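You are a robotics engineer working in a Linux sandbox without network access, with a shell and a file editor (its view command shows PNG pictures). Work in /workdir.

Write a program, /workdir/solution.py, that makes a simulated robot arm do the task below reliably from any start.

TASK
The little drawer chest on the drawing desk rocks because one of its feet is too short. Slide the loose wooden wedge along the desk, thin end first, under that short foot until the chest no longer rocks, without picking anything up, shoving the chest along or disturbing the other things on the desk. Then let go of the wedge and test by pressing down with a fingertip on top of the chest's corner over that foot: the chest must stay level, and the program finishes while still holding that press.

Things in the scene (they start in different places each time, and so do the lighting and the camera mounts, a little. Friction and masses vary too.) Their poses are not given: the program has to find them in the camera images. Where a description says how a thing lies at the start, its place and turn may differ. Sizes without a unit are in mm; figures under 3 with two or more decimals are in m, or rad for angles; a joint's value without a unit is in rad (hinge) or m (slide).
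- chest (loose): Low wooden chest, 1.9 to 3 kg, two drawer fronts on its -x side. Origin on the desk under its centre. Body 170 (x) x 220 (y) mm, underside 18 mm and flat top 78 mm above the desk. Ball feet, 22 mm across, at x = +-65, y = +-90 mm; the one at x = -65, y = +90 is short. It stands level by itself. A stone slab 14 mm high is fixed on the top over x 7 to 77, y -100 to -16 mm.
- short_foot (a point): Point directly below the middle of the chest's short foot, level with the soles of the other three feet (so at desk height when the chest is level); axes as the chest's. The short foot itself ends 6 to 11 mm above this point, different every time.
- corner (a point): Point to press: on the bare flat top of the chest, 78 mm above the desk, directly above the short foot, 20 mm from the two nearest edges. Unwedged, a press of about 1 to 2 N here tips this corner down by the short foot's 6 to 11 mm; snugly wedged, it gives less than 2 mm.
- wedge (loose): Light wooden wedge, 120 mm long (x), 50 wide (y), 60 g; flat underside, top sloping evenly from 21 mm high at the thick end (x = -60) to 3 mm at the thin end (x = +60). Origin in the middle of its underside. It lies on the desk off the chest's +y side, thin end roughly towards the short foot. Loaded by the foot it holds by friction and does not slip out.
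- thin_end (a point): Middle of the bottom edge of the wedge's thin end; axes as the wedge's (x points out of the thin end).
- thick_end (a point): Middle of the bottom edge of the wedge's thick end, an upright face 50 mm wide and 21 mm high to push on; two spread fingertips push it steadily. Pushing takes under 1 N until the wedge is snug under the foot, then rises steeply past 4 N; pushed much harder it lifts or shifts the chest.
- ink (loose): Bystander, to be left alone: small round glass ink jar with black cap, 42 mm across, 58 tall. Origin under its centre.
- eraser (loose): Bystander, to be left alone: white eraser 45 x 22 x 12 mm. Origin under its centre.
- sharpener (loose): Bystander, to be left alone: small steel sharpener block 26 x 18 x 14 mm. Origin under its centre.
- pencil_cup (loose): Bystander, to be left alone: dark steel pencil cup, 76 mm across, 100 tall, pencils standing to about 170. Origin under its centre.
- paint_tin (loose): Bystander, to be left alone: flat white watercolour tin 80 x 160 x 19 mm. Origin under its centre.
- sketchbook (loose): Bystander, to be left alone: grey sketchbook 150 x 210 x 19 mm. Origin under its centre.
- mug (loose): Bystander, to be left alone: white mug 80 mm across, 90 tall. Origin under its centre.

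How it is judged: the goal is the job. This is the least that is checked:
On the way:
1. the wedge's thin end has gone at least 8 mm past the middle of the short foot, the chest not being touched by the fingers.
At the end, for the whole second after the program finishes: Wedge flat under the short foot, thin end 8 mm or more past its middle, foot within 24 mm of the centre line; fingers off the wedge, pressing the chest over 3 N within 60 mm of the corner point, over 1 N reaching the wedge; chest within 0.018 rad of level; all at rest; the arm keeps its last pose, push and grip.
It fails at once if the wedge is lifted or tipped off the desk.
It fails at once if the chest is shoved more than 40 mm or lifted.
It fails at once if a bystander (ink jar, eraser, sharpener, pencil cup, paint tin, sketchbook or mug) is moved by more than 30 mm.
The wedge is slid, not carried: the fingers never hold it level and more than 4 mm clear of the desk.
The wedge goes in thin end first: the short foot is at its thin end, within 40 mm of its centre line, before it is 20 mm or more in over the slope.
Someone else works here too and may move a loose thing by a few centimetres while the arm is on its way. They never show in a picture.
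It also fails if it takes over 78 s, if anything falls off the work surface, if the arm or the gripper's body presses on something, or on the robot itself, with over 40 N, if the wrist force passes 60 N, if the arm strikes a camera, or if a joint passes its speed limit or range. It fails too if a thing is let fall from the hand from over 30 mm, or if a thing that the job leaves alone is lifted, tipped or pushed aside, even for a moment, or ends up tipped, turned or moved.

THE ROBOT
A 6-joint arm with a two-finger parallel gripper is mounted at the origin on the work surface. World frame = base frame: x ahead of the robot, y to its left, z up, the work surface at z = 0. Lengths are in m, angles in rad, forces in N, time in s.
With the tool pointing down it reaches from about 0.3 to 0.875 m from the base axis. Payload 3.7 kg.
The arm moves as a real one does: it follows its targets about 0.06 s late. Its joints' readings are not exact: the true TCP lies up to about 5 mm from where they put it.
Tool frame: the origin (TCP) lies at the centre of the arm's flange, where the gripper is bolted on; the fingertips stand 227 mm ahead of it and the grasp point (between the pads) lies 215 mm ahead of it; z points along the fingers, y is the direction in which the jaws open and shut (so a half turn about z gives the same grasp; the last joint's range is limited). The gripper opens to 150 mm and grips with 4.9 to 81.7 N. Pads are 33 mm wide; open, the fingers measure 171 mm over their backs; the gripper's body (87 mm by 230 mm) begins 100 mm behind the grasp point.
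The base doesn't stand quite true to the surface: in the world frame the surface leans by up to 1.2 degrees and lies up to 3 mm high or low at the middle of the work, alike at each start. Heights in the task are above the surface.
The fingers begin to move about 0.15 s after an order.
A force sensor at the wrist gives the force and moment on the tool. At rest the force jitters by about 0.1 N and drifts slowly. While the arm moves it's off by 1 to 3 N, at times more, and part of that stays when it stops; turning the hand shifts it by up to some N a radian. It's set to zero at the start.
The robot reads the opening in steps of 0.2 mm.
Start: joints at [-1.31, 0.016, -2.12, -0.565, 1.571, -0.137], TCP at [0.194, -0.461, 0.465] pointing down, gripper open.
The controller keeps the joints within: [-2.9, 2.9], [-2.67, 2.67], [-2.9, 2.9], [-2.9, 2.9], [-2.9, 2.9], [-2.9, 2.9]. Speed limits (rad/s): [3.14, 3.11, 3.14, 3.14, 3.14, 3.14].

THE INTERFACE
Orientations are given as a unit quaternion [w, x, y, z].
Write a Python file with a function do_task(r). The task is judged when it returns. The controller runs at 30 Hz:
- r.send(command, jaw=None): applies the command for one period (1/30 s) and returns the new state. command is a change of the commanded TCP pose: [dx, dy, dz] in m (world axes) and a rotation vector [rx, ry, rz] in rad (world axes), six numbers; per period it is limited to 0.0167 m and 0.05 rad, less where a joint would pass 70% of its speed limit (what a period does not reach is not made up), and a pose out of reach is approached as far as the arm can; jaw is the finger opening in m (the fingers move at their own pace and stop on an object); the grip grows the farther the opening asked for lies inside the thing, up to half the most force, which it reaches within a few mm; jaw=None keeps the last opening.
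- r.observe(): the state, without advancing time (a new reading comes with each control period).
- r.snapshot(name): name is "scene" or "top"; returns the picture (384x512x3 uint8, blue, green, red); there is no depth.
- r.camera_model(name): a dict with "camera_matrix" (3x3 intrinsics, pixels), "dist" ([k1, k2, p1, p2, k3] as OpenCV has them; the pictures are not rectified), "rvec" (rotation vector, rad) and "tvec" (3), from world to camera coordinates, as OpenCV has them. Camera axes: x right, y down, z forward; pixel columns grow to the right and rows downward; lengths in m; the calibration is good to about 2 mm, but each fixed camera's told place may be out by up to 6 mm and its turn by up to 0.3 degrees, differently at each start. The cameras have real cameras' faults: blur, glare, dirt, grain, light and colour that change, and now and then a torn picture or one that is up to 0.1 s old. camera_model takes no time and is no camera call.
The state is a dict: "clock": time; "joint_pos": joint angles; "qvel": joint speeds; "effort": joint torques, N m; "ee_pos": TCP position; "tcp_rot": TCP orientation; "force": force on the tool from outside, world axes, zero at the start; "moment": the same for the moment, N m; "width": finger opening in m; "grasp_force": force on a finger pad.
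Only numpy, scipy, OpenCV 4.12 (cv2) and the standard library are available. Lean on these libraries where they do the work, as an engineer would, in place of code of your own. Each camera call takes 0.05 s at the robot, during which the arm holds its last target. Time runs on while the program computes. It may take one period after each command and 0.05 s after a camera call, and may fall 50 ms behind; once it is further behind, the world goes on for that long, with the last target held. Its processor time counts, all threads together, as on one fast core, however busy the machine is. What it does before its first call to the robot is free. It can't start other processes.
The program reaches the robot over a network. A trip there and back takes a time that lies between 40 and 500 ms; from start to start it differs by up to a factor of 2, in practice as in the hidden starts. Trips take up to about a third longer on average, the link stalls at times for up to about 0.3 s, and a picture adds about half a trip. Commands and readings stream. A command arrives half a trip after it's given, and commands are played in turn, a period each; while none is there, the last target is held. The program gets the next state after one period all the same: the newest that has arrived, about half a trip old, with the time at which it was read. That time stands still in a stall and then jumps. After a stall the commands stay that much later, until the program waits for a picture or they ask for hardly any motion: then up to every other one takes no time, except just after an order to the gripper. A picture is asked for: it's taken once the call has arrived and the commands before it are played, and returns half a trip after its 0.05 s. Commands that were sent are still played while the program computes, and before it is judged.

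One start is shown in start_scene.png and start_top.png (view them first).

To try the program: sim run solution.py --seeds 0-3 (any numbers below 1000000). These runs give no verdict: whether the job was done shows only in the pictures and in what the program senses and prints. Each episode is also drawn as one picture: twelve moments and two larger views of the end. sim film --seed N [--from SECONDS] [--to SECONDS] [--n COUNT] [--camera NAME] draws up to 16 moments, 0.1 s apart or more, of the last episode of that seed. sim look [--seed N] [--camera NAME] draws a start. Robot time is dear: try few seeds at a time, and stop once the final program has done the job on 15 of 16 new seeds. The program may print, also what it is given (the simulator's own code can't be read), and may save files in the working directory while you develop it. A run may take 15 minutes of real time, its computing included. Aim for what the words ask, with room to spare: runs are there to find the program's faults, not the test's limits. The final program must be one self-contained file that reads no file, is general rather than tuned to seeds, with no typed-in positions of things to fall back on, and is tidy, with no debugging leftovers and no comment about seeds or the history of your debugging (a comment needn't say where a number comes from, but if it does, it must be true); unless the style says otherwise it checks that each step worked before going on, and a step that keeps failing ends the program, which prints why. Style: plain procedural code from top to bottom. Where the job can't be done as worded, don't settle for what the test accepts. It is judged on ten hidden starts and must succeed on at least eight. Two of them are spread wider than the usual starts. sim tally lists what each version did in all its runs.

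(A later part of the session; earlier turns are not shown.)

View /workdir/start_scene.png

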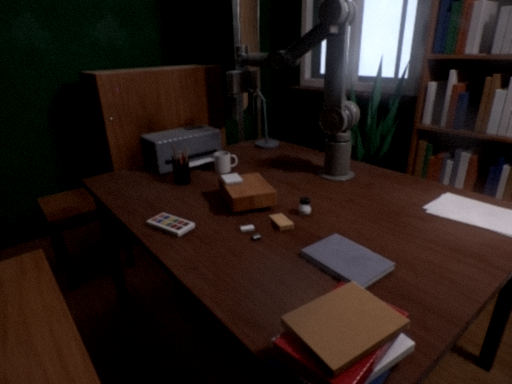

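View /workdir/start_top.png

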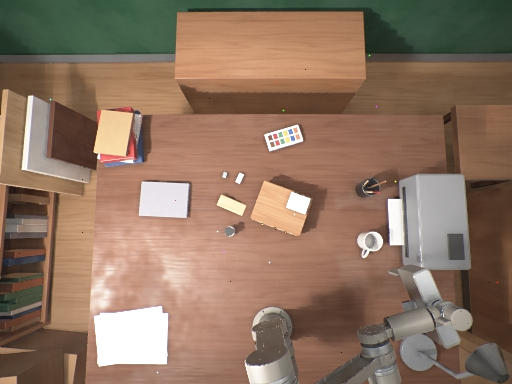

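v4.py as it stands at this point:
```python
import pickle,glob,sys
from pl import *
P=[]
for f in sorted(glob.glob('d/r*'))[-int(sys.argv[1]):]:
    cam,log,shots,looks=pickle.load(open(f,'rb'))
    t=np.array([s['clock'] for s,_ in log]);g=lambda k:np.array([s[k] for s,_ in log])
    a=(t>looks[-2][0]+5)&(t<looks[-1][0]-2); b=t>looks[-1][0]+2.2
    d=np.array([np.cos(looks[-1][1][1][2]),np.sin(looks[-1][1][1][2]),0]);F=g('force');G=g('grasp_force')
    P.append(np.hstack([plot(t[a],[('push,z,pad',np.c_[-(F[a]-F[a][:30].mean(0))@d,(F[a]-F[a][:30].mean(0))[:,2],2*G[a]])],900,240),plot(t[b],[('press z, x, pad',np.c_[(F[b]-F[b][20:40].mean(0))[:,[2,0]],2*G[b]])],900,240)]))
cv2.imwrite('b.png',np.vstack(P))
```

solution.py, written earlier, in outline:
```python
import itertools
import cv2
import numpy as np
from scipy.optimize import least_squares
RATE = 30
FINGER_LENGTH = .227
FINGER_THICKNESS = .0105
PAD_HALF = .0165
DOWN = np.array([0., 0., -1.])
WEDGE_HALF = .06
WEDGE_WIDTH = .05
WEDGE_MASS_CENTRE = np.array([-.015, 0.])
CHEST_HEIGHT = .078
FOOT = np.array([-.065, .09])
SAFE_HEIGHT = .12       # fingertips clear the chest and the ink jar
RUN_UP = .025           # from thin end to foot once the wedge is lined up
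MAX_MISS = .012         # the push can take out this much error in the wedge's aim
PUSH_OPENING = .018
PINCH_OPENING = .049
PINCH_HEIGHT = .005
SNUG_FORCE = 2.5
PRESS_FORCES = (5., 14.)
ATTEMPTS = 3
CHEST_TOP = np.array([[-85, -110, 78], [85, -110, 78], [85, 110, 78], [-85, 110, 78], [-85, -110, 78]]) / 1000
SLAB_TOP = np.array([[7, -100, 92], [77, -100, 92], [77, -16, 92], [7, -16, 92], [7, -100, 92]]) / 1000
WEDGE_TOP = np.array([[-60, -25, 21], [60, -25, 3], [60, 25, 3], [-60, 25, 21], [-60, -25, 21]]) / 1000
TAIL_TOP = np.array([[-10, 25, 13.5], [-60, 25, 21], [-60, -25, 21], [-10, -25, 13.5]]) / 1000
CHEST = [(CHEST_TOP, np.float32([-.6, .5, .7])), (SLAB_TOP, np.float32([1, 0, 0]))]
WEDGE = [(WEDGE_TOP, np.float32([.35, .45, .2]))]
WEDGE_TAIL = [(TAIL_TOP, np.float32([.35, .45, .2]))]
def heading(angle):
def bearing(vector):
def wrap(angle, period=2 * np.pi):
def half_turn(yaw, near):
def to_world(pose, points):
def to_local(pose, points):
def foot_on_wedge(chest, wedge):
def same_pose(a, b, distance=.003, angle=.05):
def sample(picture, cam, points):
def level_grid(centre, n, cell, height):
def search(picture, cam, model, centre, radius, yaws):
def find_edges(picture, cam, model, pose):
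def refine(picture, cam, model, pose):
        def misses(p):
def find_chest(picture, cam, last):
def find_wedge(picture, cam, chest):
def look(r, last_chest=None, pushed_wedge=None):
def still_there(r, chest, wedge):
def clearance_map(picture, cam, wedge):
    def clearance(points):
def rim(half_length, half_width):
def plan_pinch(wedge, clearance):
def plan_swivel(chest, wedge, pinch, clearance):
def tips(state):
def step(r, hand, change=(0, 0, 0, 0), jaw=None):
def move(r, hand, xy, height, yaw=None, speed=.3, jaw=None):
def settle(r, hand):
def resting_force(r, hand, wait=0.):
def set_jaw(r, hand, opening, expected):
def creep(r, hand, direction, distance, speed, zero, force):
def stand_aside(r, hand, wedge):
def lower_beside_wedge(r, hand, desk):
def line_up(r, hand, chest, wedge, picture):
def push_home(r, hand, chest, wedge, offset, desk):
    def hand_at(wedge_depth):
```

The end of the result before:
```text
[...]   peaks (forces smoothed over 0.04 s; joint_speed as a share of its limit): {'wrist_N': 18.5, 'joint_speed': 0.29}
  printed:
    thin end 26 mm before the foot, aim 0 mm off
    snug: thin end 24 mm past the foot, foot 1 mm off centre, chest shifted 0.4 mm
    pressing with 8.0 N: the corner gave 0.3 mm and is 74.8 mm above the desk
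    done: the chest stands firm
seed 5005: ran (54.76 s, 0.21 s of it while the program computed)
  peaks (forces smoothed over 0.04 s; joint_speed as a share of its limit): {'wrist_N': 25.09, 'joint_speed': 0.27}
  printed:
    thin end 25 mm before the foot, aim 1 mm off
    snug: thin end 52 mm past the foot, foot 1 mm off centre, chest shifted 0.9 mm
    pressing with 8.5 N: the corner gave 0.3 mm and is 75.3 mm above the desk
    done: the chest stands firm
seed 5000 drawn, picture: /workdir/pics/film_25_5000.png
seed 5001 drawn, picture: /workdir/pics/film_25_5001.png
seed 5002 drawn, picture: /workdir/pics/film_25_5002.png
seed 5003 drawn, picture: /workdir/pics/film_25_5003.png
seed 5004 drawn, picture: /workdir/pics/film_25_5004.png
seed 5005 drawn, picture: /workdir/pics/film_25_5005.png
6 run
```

```bash
cd /workdir; cat solution.py wrap.txt > dev.py; sim run dev.py --seeds 5000; python3 v4.py 1; cat > t8.py <<'E'
import pickle,glob,numpy as np
for f in sorted(glob.glob('d/r*')):
    cam,log,shots,looks=pickle.load(open(f,'rb'))
    t=np.array([s['clock'] for s,_ in log]);g=lambda k:np.array([s[k] for s,_ in log]);C=np.array([c for _,c in log])
    d=np.array([np.cos(looks[-1][1][1][2]),np.sin(looks[-1][1][1][2]),0]);F=-g('force')@d;G=2*g('grasp_force')
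    a=np.where((t>looks[-2][0]+3)&(t<looks[-1][0]))[0];k=a[np.argmax(G[a]>.5)]
    v=C[:,:3]@d*30;sl=a[(a<k-10)&(abs(v[a]-np.median(v[k-40:k]))<1e-4)&(G[a]>0.01)];sl=sl[sl>sl[-1]-250]
    x=g('ee_pos')@d
    print('free pad %.2f max %.2f noise %.2f  peak %.1f  travel after onset %.1f mm'%(np.median(G[sl]),G[sl].max(),F[sl].std(),G[a].max(),1000*(x[a].max()-x[k]) if 0 else 1000*(x[k:k+60].max()-x[k])), 'chest',((looks[-1][1][0]-looks[-2][1][0])*1000).round(1))
E
python3 t8.py
```

View /workdir/b.png

```text
seed 5000: ran (49.69 s, 0.36 s of it while the program computed)
  peaks (forces smoothed over 0.04 s; joint_speed as a share of its limit): {'wrist_N': 16.6, 'joint_speed': 0.32}
  printed:
       t=0.8 chest [ 0.5877 -0.0132  6.0326] wedge [0.5881 0.2234 4.3886] [-79.4   3.6]
       t=6.4 chest [ 0.5877 -0.0132  6.0336] wedge [0.588  0.2233 4.3872] [-79.4   3.6]
       t=23.4 chest [ 0.5878 -0.0132  6.0331] wedge [0.5753 0.1706 4.3925] [-25.3  -1.5]
    thin end 25 mm before the foot, aim 1 mm off
       offset [-6.7  2.2] desk -3.1
       t=39.8 chest [ 0.5893 -0.0142  6.0178] wedge [ 0.5587  0.1248 -1.9012] [24.1  3.4]
    snug: thin end 24 mm past the foot, foot 3 mm off centre, chest shifted 1.9 mm
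       offset [-8.4 -3.7]
    pressing with 7.1 N: the corner gave 0.2 mm and is 74.9 mm above the desk
    done: the chest stands firm
seed 5000 drawn, picture: /workdir/pics/film_26_5000.png
1 run
free pad 0.11 max 0.14 noise 0.11  peak 3.5  travel after onset 4.0 mm chest [ 0.3 -0.   0. ]
free pad 0.13 max 0.24 noise 0.14  peak 4.0  travel after onset 3.8 mm chest [ 0.2 -0.2  1.2]
free pad 0.12 max 0.15 noise 0.13  peak 3.3  travel after onset 4.2 mm chest [-0.  -0.2 -3.6]
free pad 0.11 max 0.12 noise 0.14  peak 2.7  travel after onset 3.2 mm chest [ 1.  -0.8 -5.5]
free pad 0.12 max 0.13 noise 0.13  peak 3.2  travel after onset 3.4 mm chest [ 0.2 -0.1 -3.2]
free pad 0.12 max 0.14 noise 0.14  peak 3.0  travel after onset 4.0 mm chest [ 0.2 -0.3  0.2]
free pad 0.13 max 0.18 noise 0.14  peak 3.0  travel after onset 3.1 mm chest [ 0.3 -0.  -1.5]
free pad 0.11 max 0.18 noise 0.16  peak 3.5  travel after onset 4.7 mm chest [ 0.5  0.1 -5.6]
free pad 0.12 max 0.14 noise 0.14  peak 3.6  travel after onset 4.4 mm chest [-0.7 -0.3  0.2]
free pad 0.13 max 0.16 noise 0.12  peak 3.7  travel after onset 4.1 mm chest [-0.1  0.1 -3.8]
free pad 0.11 max 0.18 noise 0.13  peak 3.3  travel after onset 3.6 mm chest [ 0.1  0.1 -1.9]
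free pad 0.11 max 0.18 noise 0.14  peak 3.1  travel after onset 3.4 mm chest [ 0.2  0.1 -2.5]
free pad 0.13 max 0.15 noise 0.12  peak 3.7  travel after onset 4.1 mm chest [ 0.5 -0.5  0.8]
free pad 0.13 max 0.14 noise 0.11  peak 3.7  travel after onset 4.1 mm chest [  1.6  -1.  -15.3]
```

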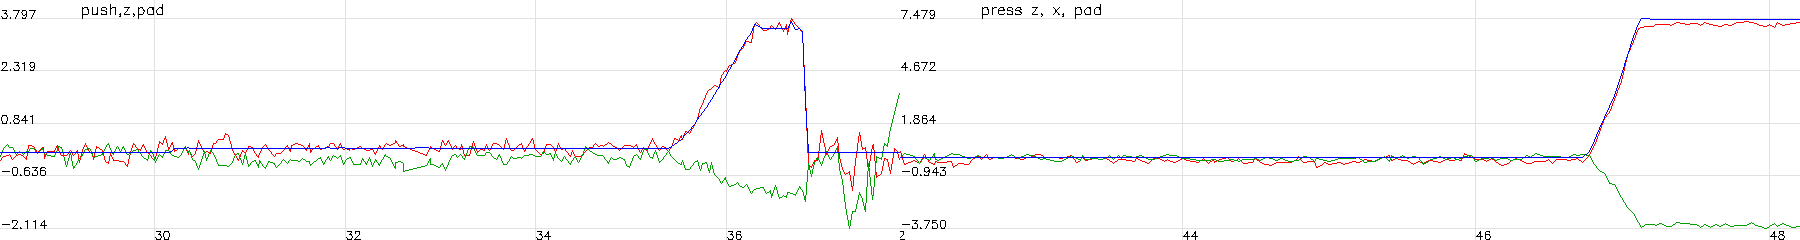

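```bash
cd /workdir; sim run solution.py --seeds 5006-5010 | grep -v drawn; sim run solution.py --seeds 5011-5015| grep -v drawn; sim tally; ls -t pics | head -12
```

```text
seed 5006: ran (53.98 s, 0.34 s of it while the program computed)
  peaks (forces smoothed over 0.04 s; joint_speed as a share of its limit): {'wrist_N': 29.99, 'joint_speed': 0.32}
  printed:
    thin end 26 mm before the foot, aim 1 mm off
    snug: thin end 36 mm past the foot, foot 1 mm off centre, chest shifted 0.5 mm
    pressing with 14.0 N: the corner gave 0.4 mm and is 74.4 mm above the desk
    done: the chest stands firm
seed 5007: ran (51.64 s, 0.27 s of it while the program computed)
  peaks (forces smoothed over 0.04 s; joint_speed as a share of its limit): {'wrist_N': 32.19, 'joint_speed': 0.27}
  printed:
    thin end 26 mm before the foot, aim 1 mm off
    snug: thin end 21 mm past the foot, foot 3 mm off centre, chest shifted 0.5 mm
    pressing with 8.7 N: the corner gave 0.5 mm and is 75.2 mm above the desk
    done: the chest stands firm
seed 5008: ran (48.65 s, 0.27 s of it while the program computed)
  peaks (forces smoothed over 0.04 s; joint_speed as a share of its limit): {'wrist_N': 16.87, 'joint_speed': 0.28}
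  printed:
    thin end 27 mm before the foot, aim 1 mm off
    snug: thin end 21 mm past the foot, foot 1 mm off centre, chest shifted 0.2 mm
    pressing with 8.1 N: the corner gave 0.2 mm and is 75.5 mm above the desk
    done: the chest stands firm
seed 5009: ran (50.01 s, 0.28 s of it while the program computed)
  peaks (forces smoothed over 0.04 s; joint_speed as a share of its limit): {'wrist_N': 20.06, 'joint_speed': 0.27}
  printed:
    thin end 25 mm before the foot, aim 1 mm off
    snug: thin end 32 mm past the foot, foot 3 mm off centre, chest shifted 0.4 mm
    pressing with 7.2 N: the corner gave 0.3 mm and is 74.9 mm above the desk
    done: the chest stands firm
seed 5010: ran (56.6 s, 0.31 s of it while the program computed)
  peaks (forces smoothed over 0.04 s; joint_speed as a share of its limit): {'wrist_N': 21.62, 'joint_speed': 0.29}
  printed:
    thin end 26 mm before the foot, aim 2 mm off
    snug: thin end 49 mm past the foot, foot 1 mm off centre, chest shifted 0.3 mm
    pressing with 9.6 N: the corner gave 0.3 mm and is 74.4 mm above the desk
    done: the chest stands firm
5 run
seed 5011: ran (57.08 s, 0.31 s of it while the program computed)
  peaks (forces smoothed over 0.04 s; joint_speed as a share of its limit): {'wrist_N': 21.48, 'joint_speed': 0.32}
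  printed:
    the chest or the wedge has been moved
    thin end 27 mm before the foot, aim 6 mm off
    snug: thin end 53 mm past the foot, foot 8 mm off centre, chest shifted 4.5 mm
    pressing with 10.5 N: the corner gave 0.4 mm and is 75.1 mm above the desk
    done: the chest stands firm
seed 5012: ran (54.98 s, 0.37 s of it while the program computed)
  peaks (forces smoothed over 0.04 s; joint_speed as a share of its limit): {'wrist_N': 26.26, 'joint_speed': 0.31}
  printed:
    thin end 26 mm before the foot, aim 0 mm off
    snug: thin end 34 mm past the foot, foot 1 mm off centre, chest shifted 0.5 mm
    pressing with 10.8 N: the corner gave 0.4 mm and is 75.1 mm above the desk
    done: the chest stands firm
seed 5013: ran (51.06 s, 0.33 s of it while the program computed)
  peaks (forces smoothed over 0.04 s; joint_speed as a share of its limit): {'wrist_N': 17.95, 'joint_speed': 0.28}
  printed:
    thin end 24 mm before the foot, aim 3 mm off
    snug: thin end 33 mm past the foot, foot 2 mm off centre, chest shifted 0.4 mm
    pressing with 9.6 N: the corner gave 0.4 mm and is 74.8 mm above the desk
    done: the chest stands firm
seed 5014: ran (52.43 s, 0.34 s of it while the program computed)
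  peaks (forces smoothed over 0.04 s; joint_speed as a share of its limit): {'wrist_N': 17.81, 'joint_speed': 0.31}
  printed:
    thin end 27 mm before the foot, aim 2 mm off
    snug: thin end 42 mm past the foot, foot 2 mm off centre, chest shifted 0.5 mm
    pressing with 8.9 N: the corner gave 0.4 mm and is 75.0 mm above the desk
    done: the chest stands firm
seed 5015: ran (51.15 s, 0.25 s of it while the program computed)
  peaks (forces smoothed over 0.04 s; joint_speed as a share of its limit): {'wrist_N': 15.5, 'joint_speed': 0.29}
  printed:
    thin end 26 mm before the foot, aim 1 mm off
    snug: thin end 31 mm past the foot, foot 2 mm off centre, chest shifted 0.6 mm
    pressing with 7.6 N: the corner gave 0.3 mm and is 74.3 mm above the desk
    done: the chest stands firm
5 run
version 1, grab.py: 4 runs, on seeds 0-3; peak wrist force 0 N, highest fall 0 mm, largest shift of a thing to be left alone 0 mm
version 2, ex.py: 2 runs, on seeds 13,47; peak wrist force 37 N, highest fall 0 mm, largest shift of a thing to be left alone 0 mm
version 3, dev.py: 2 runs, on seeds 13,16; peak wrist force 22 N, highest fall 0 mm, largest shift of a thing to be left alone 0 mm
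version 4, dev.py: 4 runs, on seeds 11,28,47,100; peak wrist force 28 N, highest fall 0 mm, largest shift of a thing to be left alone 0 mm
version 5, f1.py: 1 runs, on seeds 101; peak wrist force 18 N, highest fall 0 mm, largest shift of a thing to be left alone 0 mm
version 6, f2.py: 1 runs, on seeds 24; peak wrist force 24 N, highest fall 0 mm, largest shift of a thing to be left alone 0 mm
version 7, dev.py: 3 runs, on seeds 239,241,248; peak wrist force 33 N, highest fall 0 mm, largest shift of a thing to be left alone 0 mm
version 8, dev.py: 2 runs, on seeds 238,248; peak wrist force 27 N, highest fall 0 mm, largest shift of a thing to be left alone 0 mm
version 9, solution.py as it stands: 16 runs, on seeds 5000-5015; peak wrist force 32 N, highest fall 0 mm, largest shift of a thing to be left alone 0 mm
version 10, dev.py: 1 runs, on seeds 5000; peak wrist force 17 N, highest fall 0 mm, largest shift of a thing to be left alone 0 mm
film_36_5015.png
film_36_5014.png
film_36_5013.png
film_36_5012.png
film_36_5011.png
film_31_5010.png
film_31_5009.png
film_31_5008.png
film_31_5007.png
film_31_5006.png
film_26_5000.png
film_25_5005.png
```

```bash
cd /workdir; sim run dev.py --seeds 5011; python3 v4.py 1; cat > t9.py <<'E'
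import pickle,glob
from solution import *
cam,log,shots,looks=pickle.load(open(sorted(glob.glob('d/r*'))[-1],'rb'))
out=[]
for t,(c,w,p) in looks:
    k=5;o=cv2.resize(p.clip(0,255).astype('u1'),None,fx=k,fy=k,interpolation=cv2.INTER_CUBIC)
    for M,q in((CHEST,c),(WEDGE,w)):
        for ol,_ in M:
            px=cv2.projectPoints(to_world(q,ol),cam['rvec'],cam['tvec'],cam['camera_matrix'],cam['dist'])[0]
            cv2.polylines(o,[np.int32(((px+.5)*k-.5)*16)],True,(255,0,0),1,cv2.LINE_AA,4)
    u,v=np.int32(cv2.projectPoints(np.r_[to_world(looks[0][1][0],[0,.06]),0.],cam['rvec'],cam['tvec'],cam['camera_matrix'],cam['dist'])[0].ravel()*k)
    out.append(o[v-260:v+260,u-400:u+400]);print(refine(p,cam,CHEST,c))
cv2.imwrite('a.png',np.vstack([np.hstack(out[:2]),np.hstack(out[-2:])]))
E
python3 t9.py
```

View /workdir/a.png

View /workdir/b.png

View /workdir/pics/film_36_5011.png

```text
seed 5011: ran (57.62 s, 0.53 s of it while the program computed)
  peaks (forces smoothed over 0.04 s; joint_speed as a share of its limit): {'wrist_N': 21.72, 'joint_speed': 0.32}
  printed:
       t=1.5 chest [ 0.5229 -0.0485  5.8866] wedge [0.5378 0.1728 4.1516] [-57.1  26.2]
       t=7.4 chest [ 0.5267 -0.05    5.8828] wedge [0.5378 0.1727 4.1516] [-56.1  30.5]
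    the chest or the wedge has been moved
       t=26.2 chest [ 0.523  -0.0486  5.8864] wedge [0.5349 0.1386 4.3439] [-27.1  -6.1]
    thin end 27 mm before the foot, aim 6 mm off
       offset [-0.9  0.4] desk -4.1
       t=47.6 chest [ 0.5272 -0.0503  5.8779] wedge [ 0.4989  0.0675 -1.9995] [53.   7.7]
    snug: thin end 53 mm past the foot, foot 8 mm off centre, chest shifted 4.5 mm
       offset [ 0.1 -2.8]
    pressing with 9.1 N: the corner gave 0.3 mm and is 75.1 mm above the desk
    done: the chest stands firm
seed 5011 drawn, picture: /workdir/pics/film_37_5011.png
1 run
(array([ 0.52291705, -0.04845841,  5.88657796]), np.float64(0.6818181818181818))
(array([ 0.52669704, -0.05003776,  5.88276038]), np.float64(0.7159090909090909))
(array([ 0.52296034, -0.04855652,  5.88666996]), np.float64(0.6931818181818182))
(array([ 0.52718322, -0.05033779,  5.87801489]), np.float64(0.6931818181818182))
```

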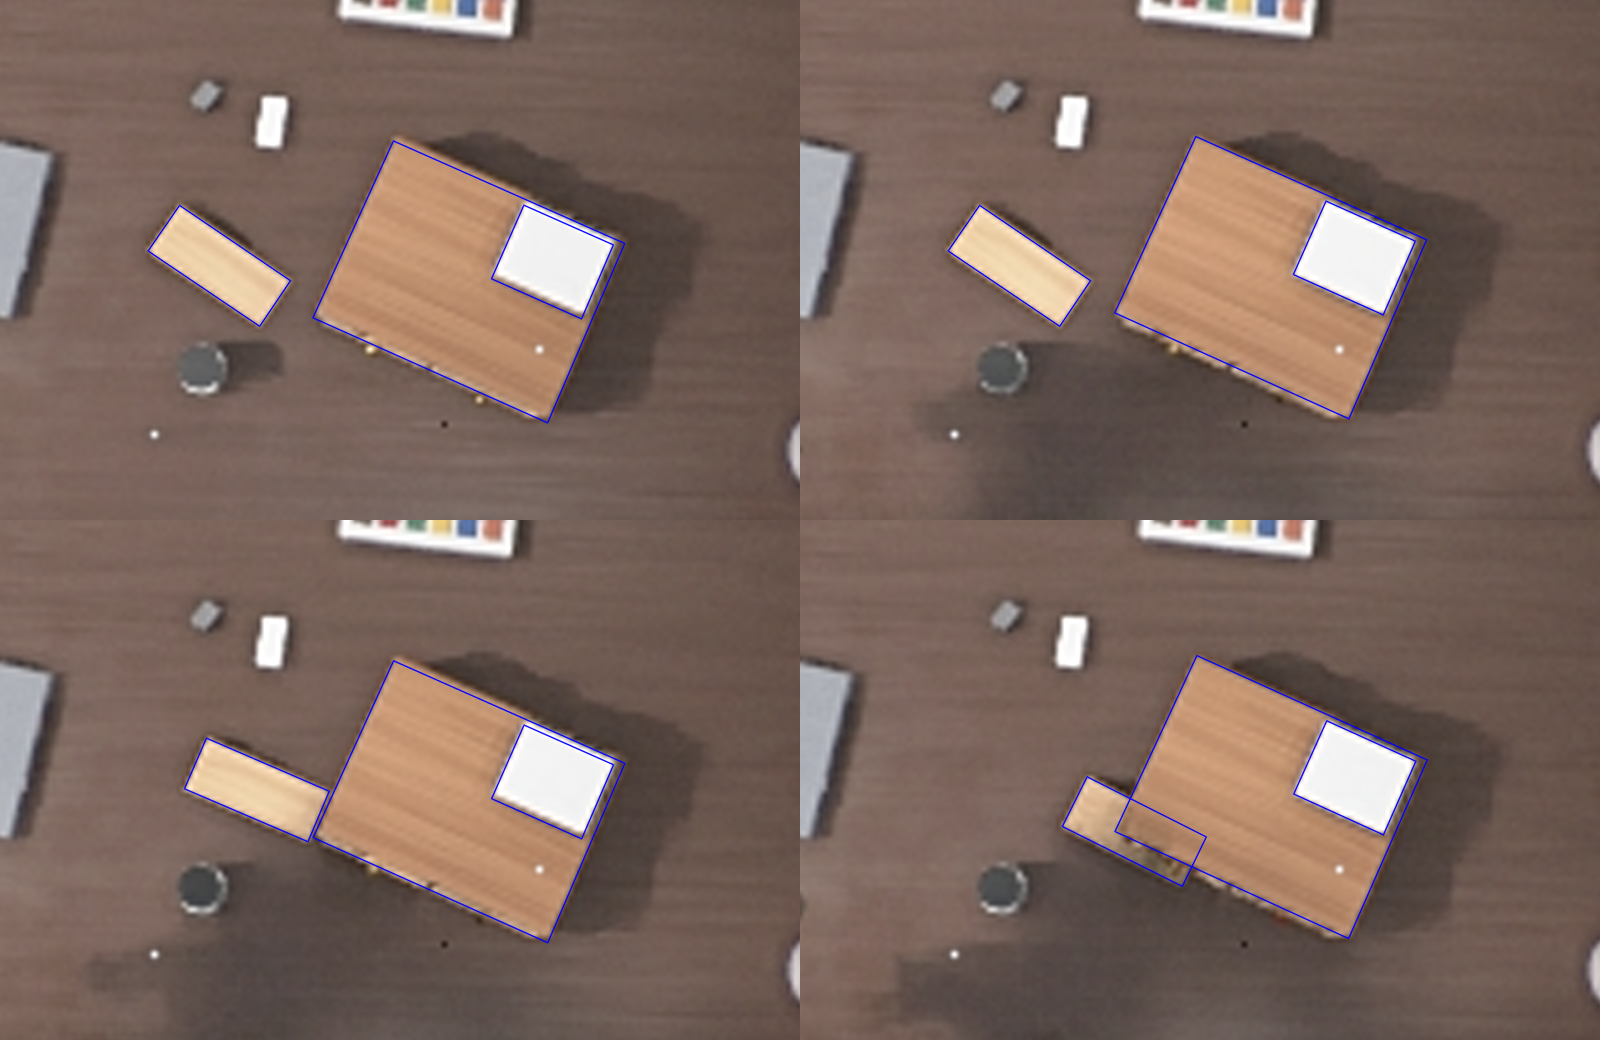

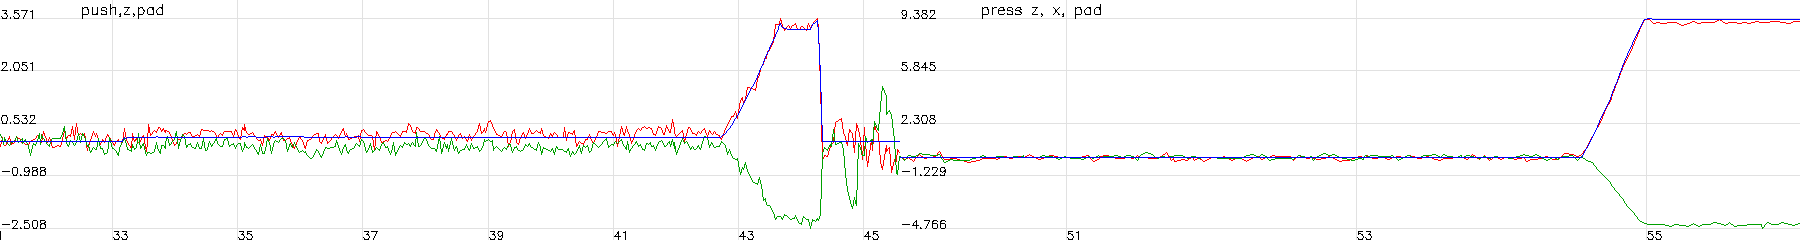

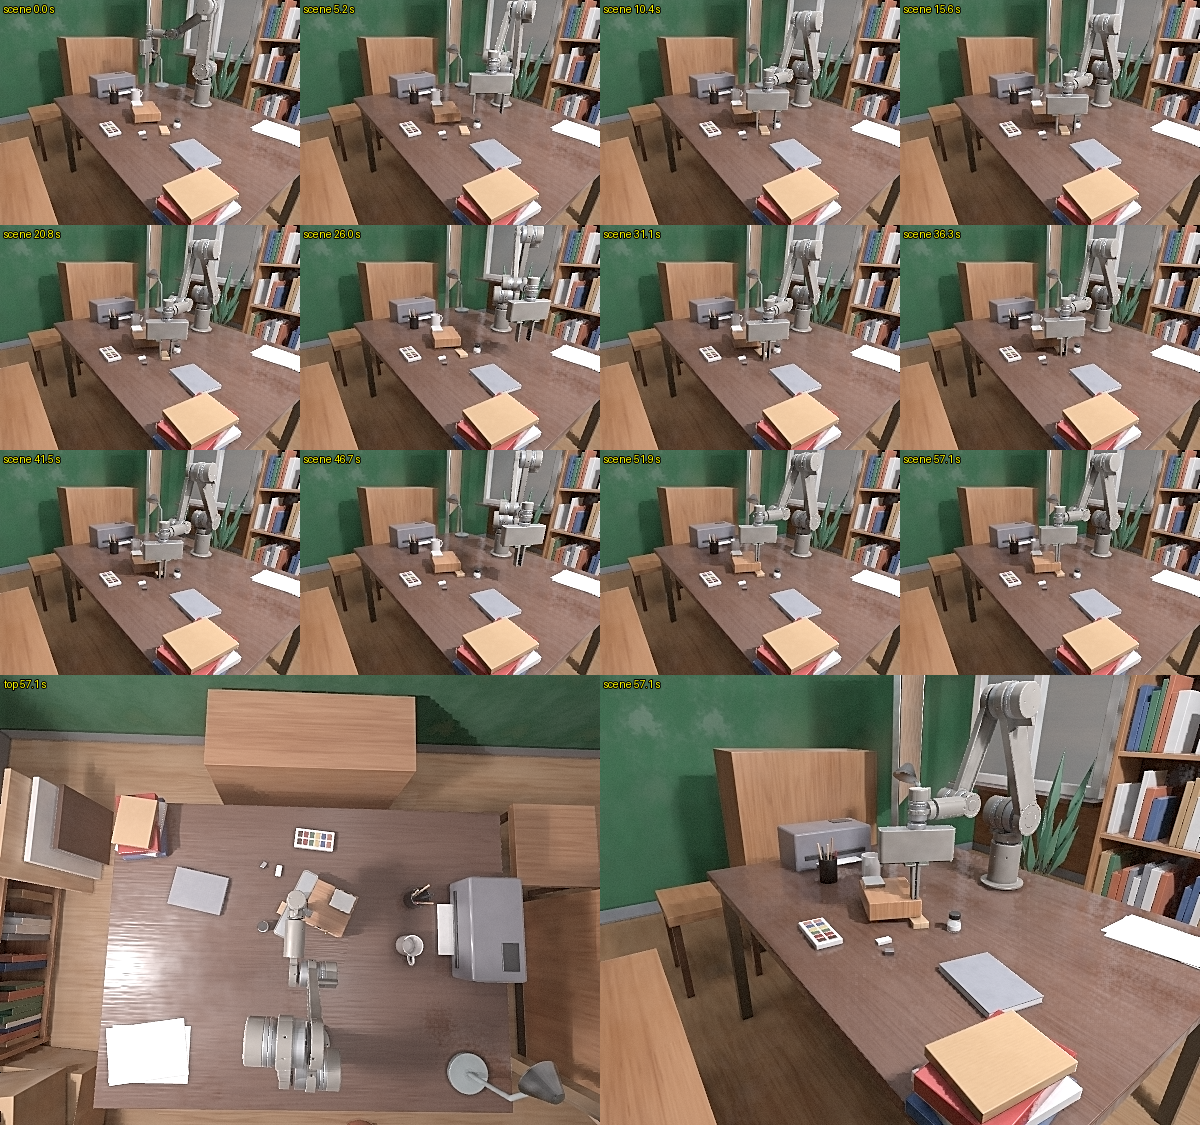

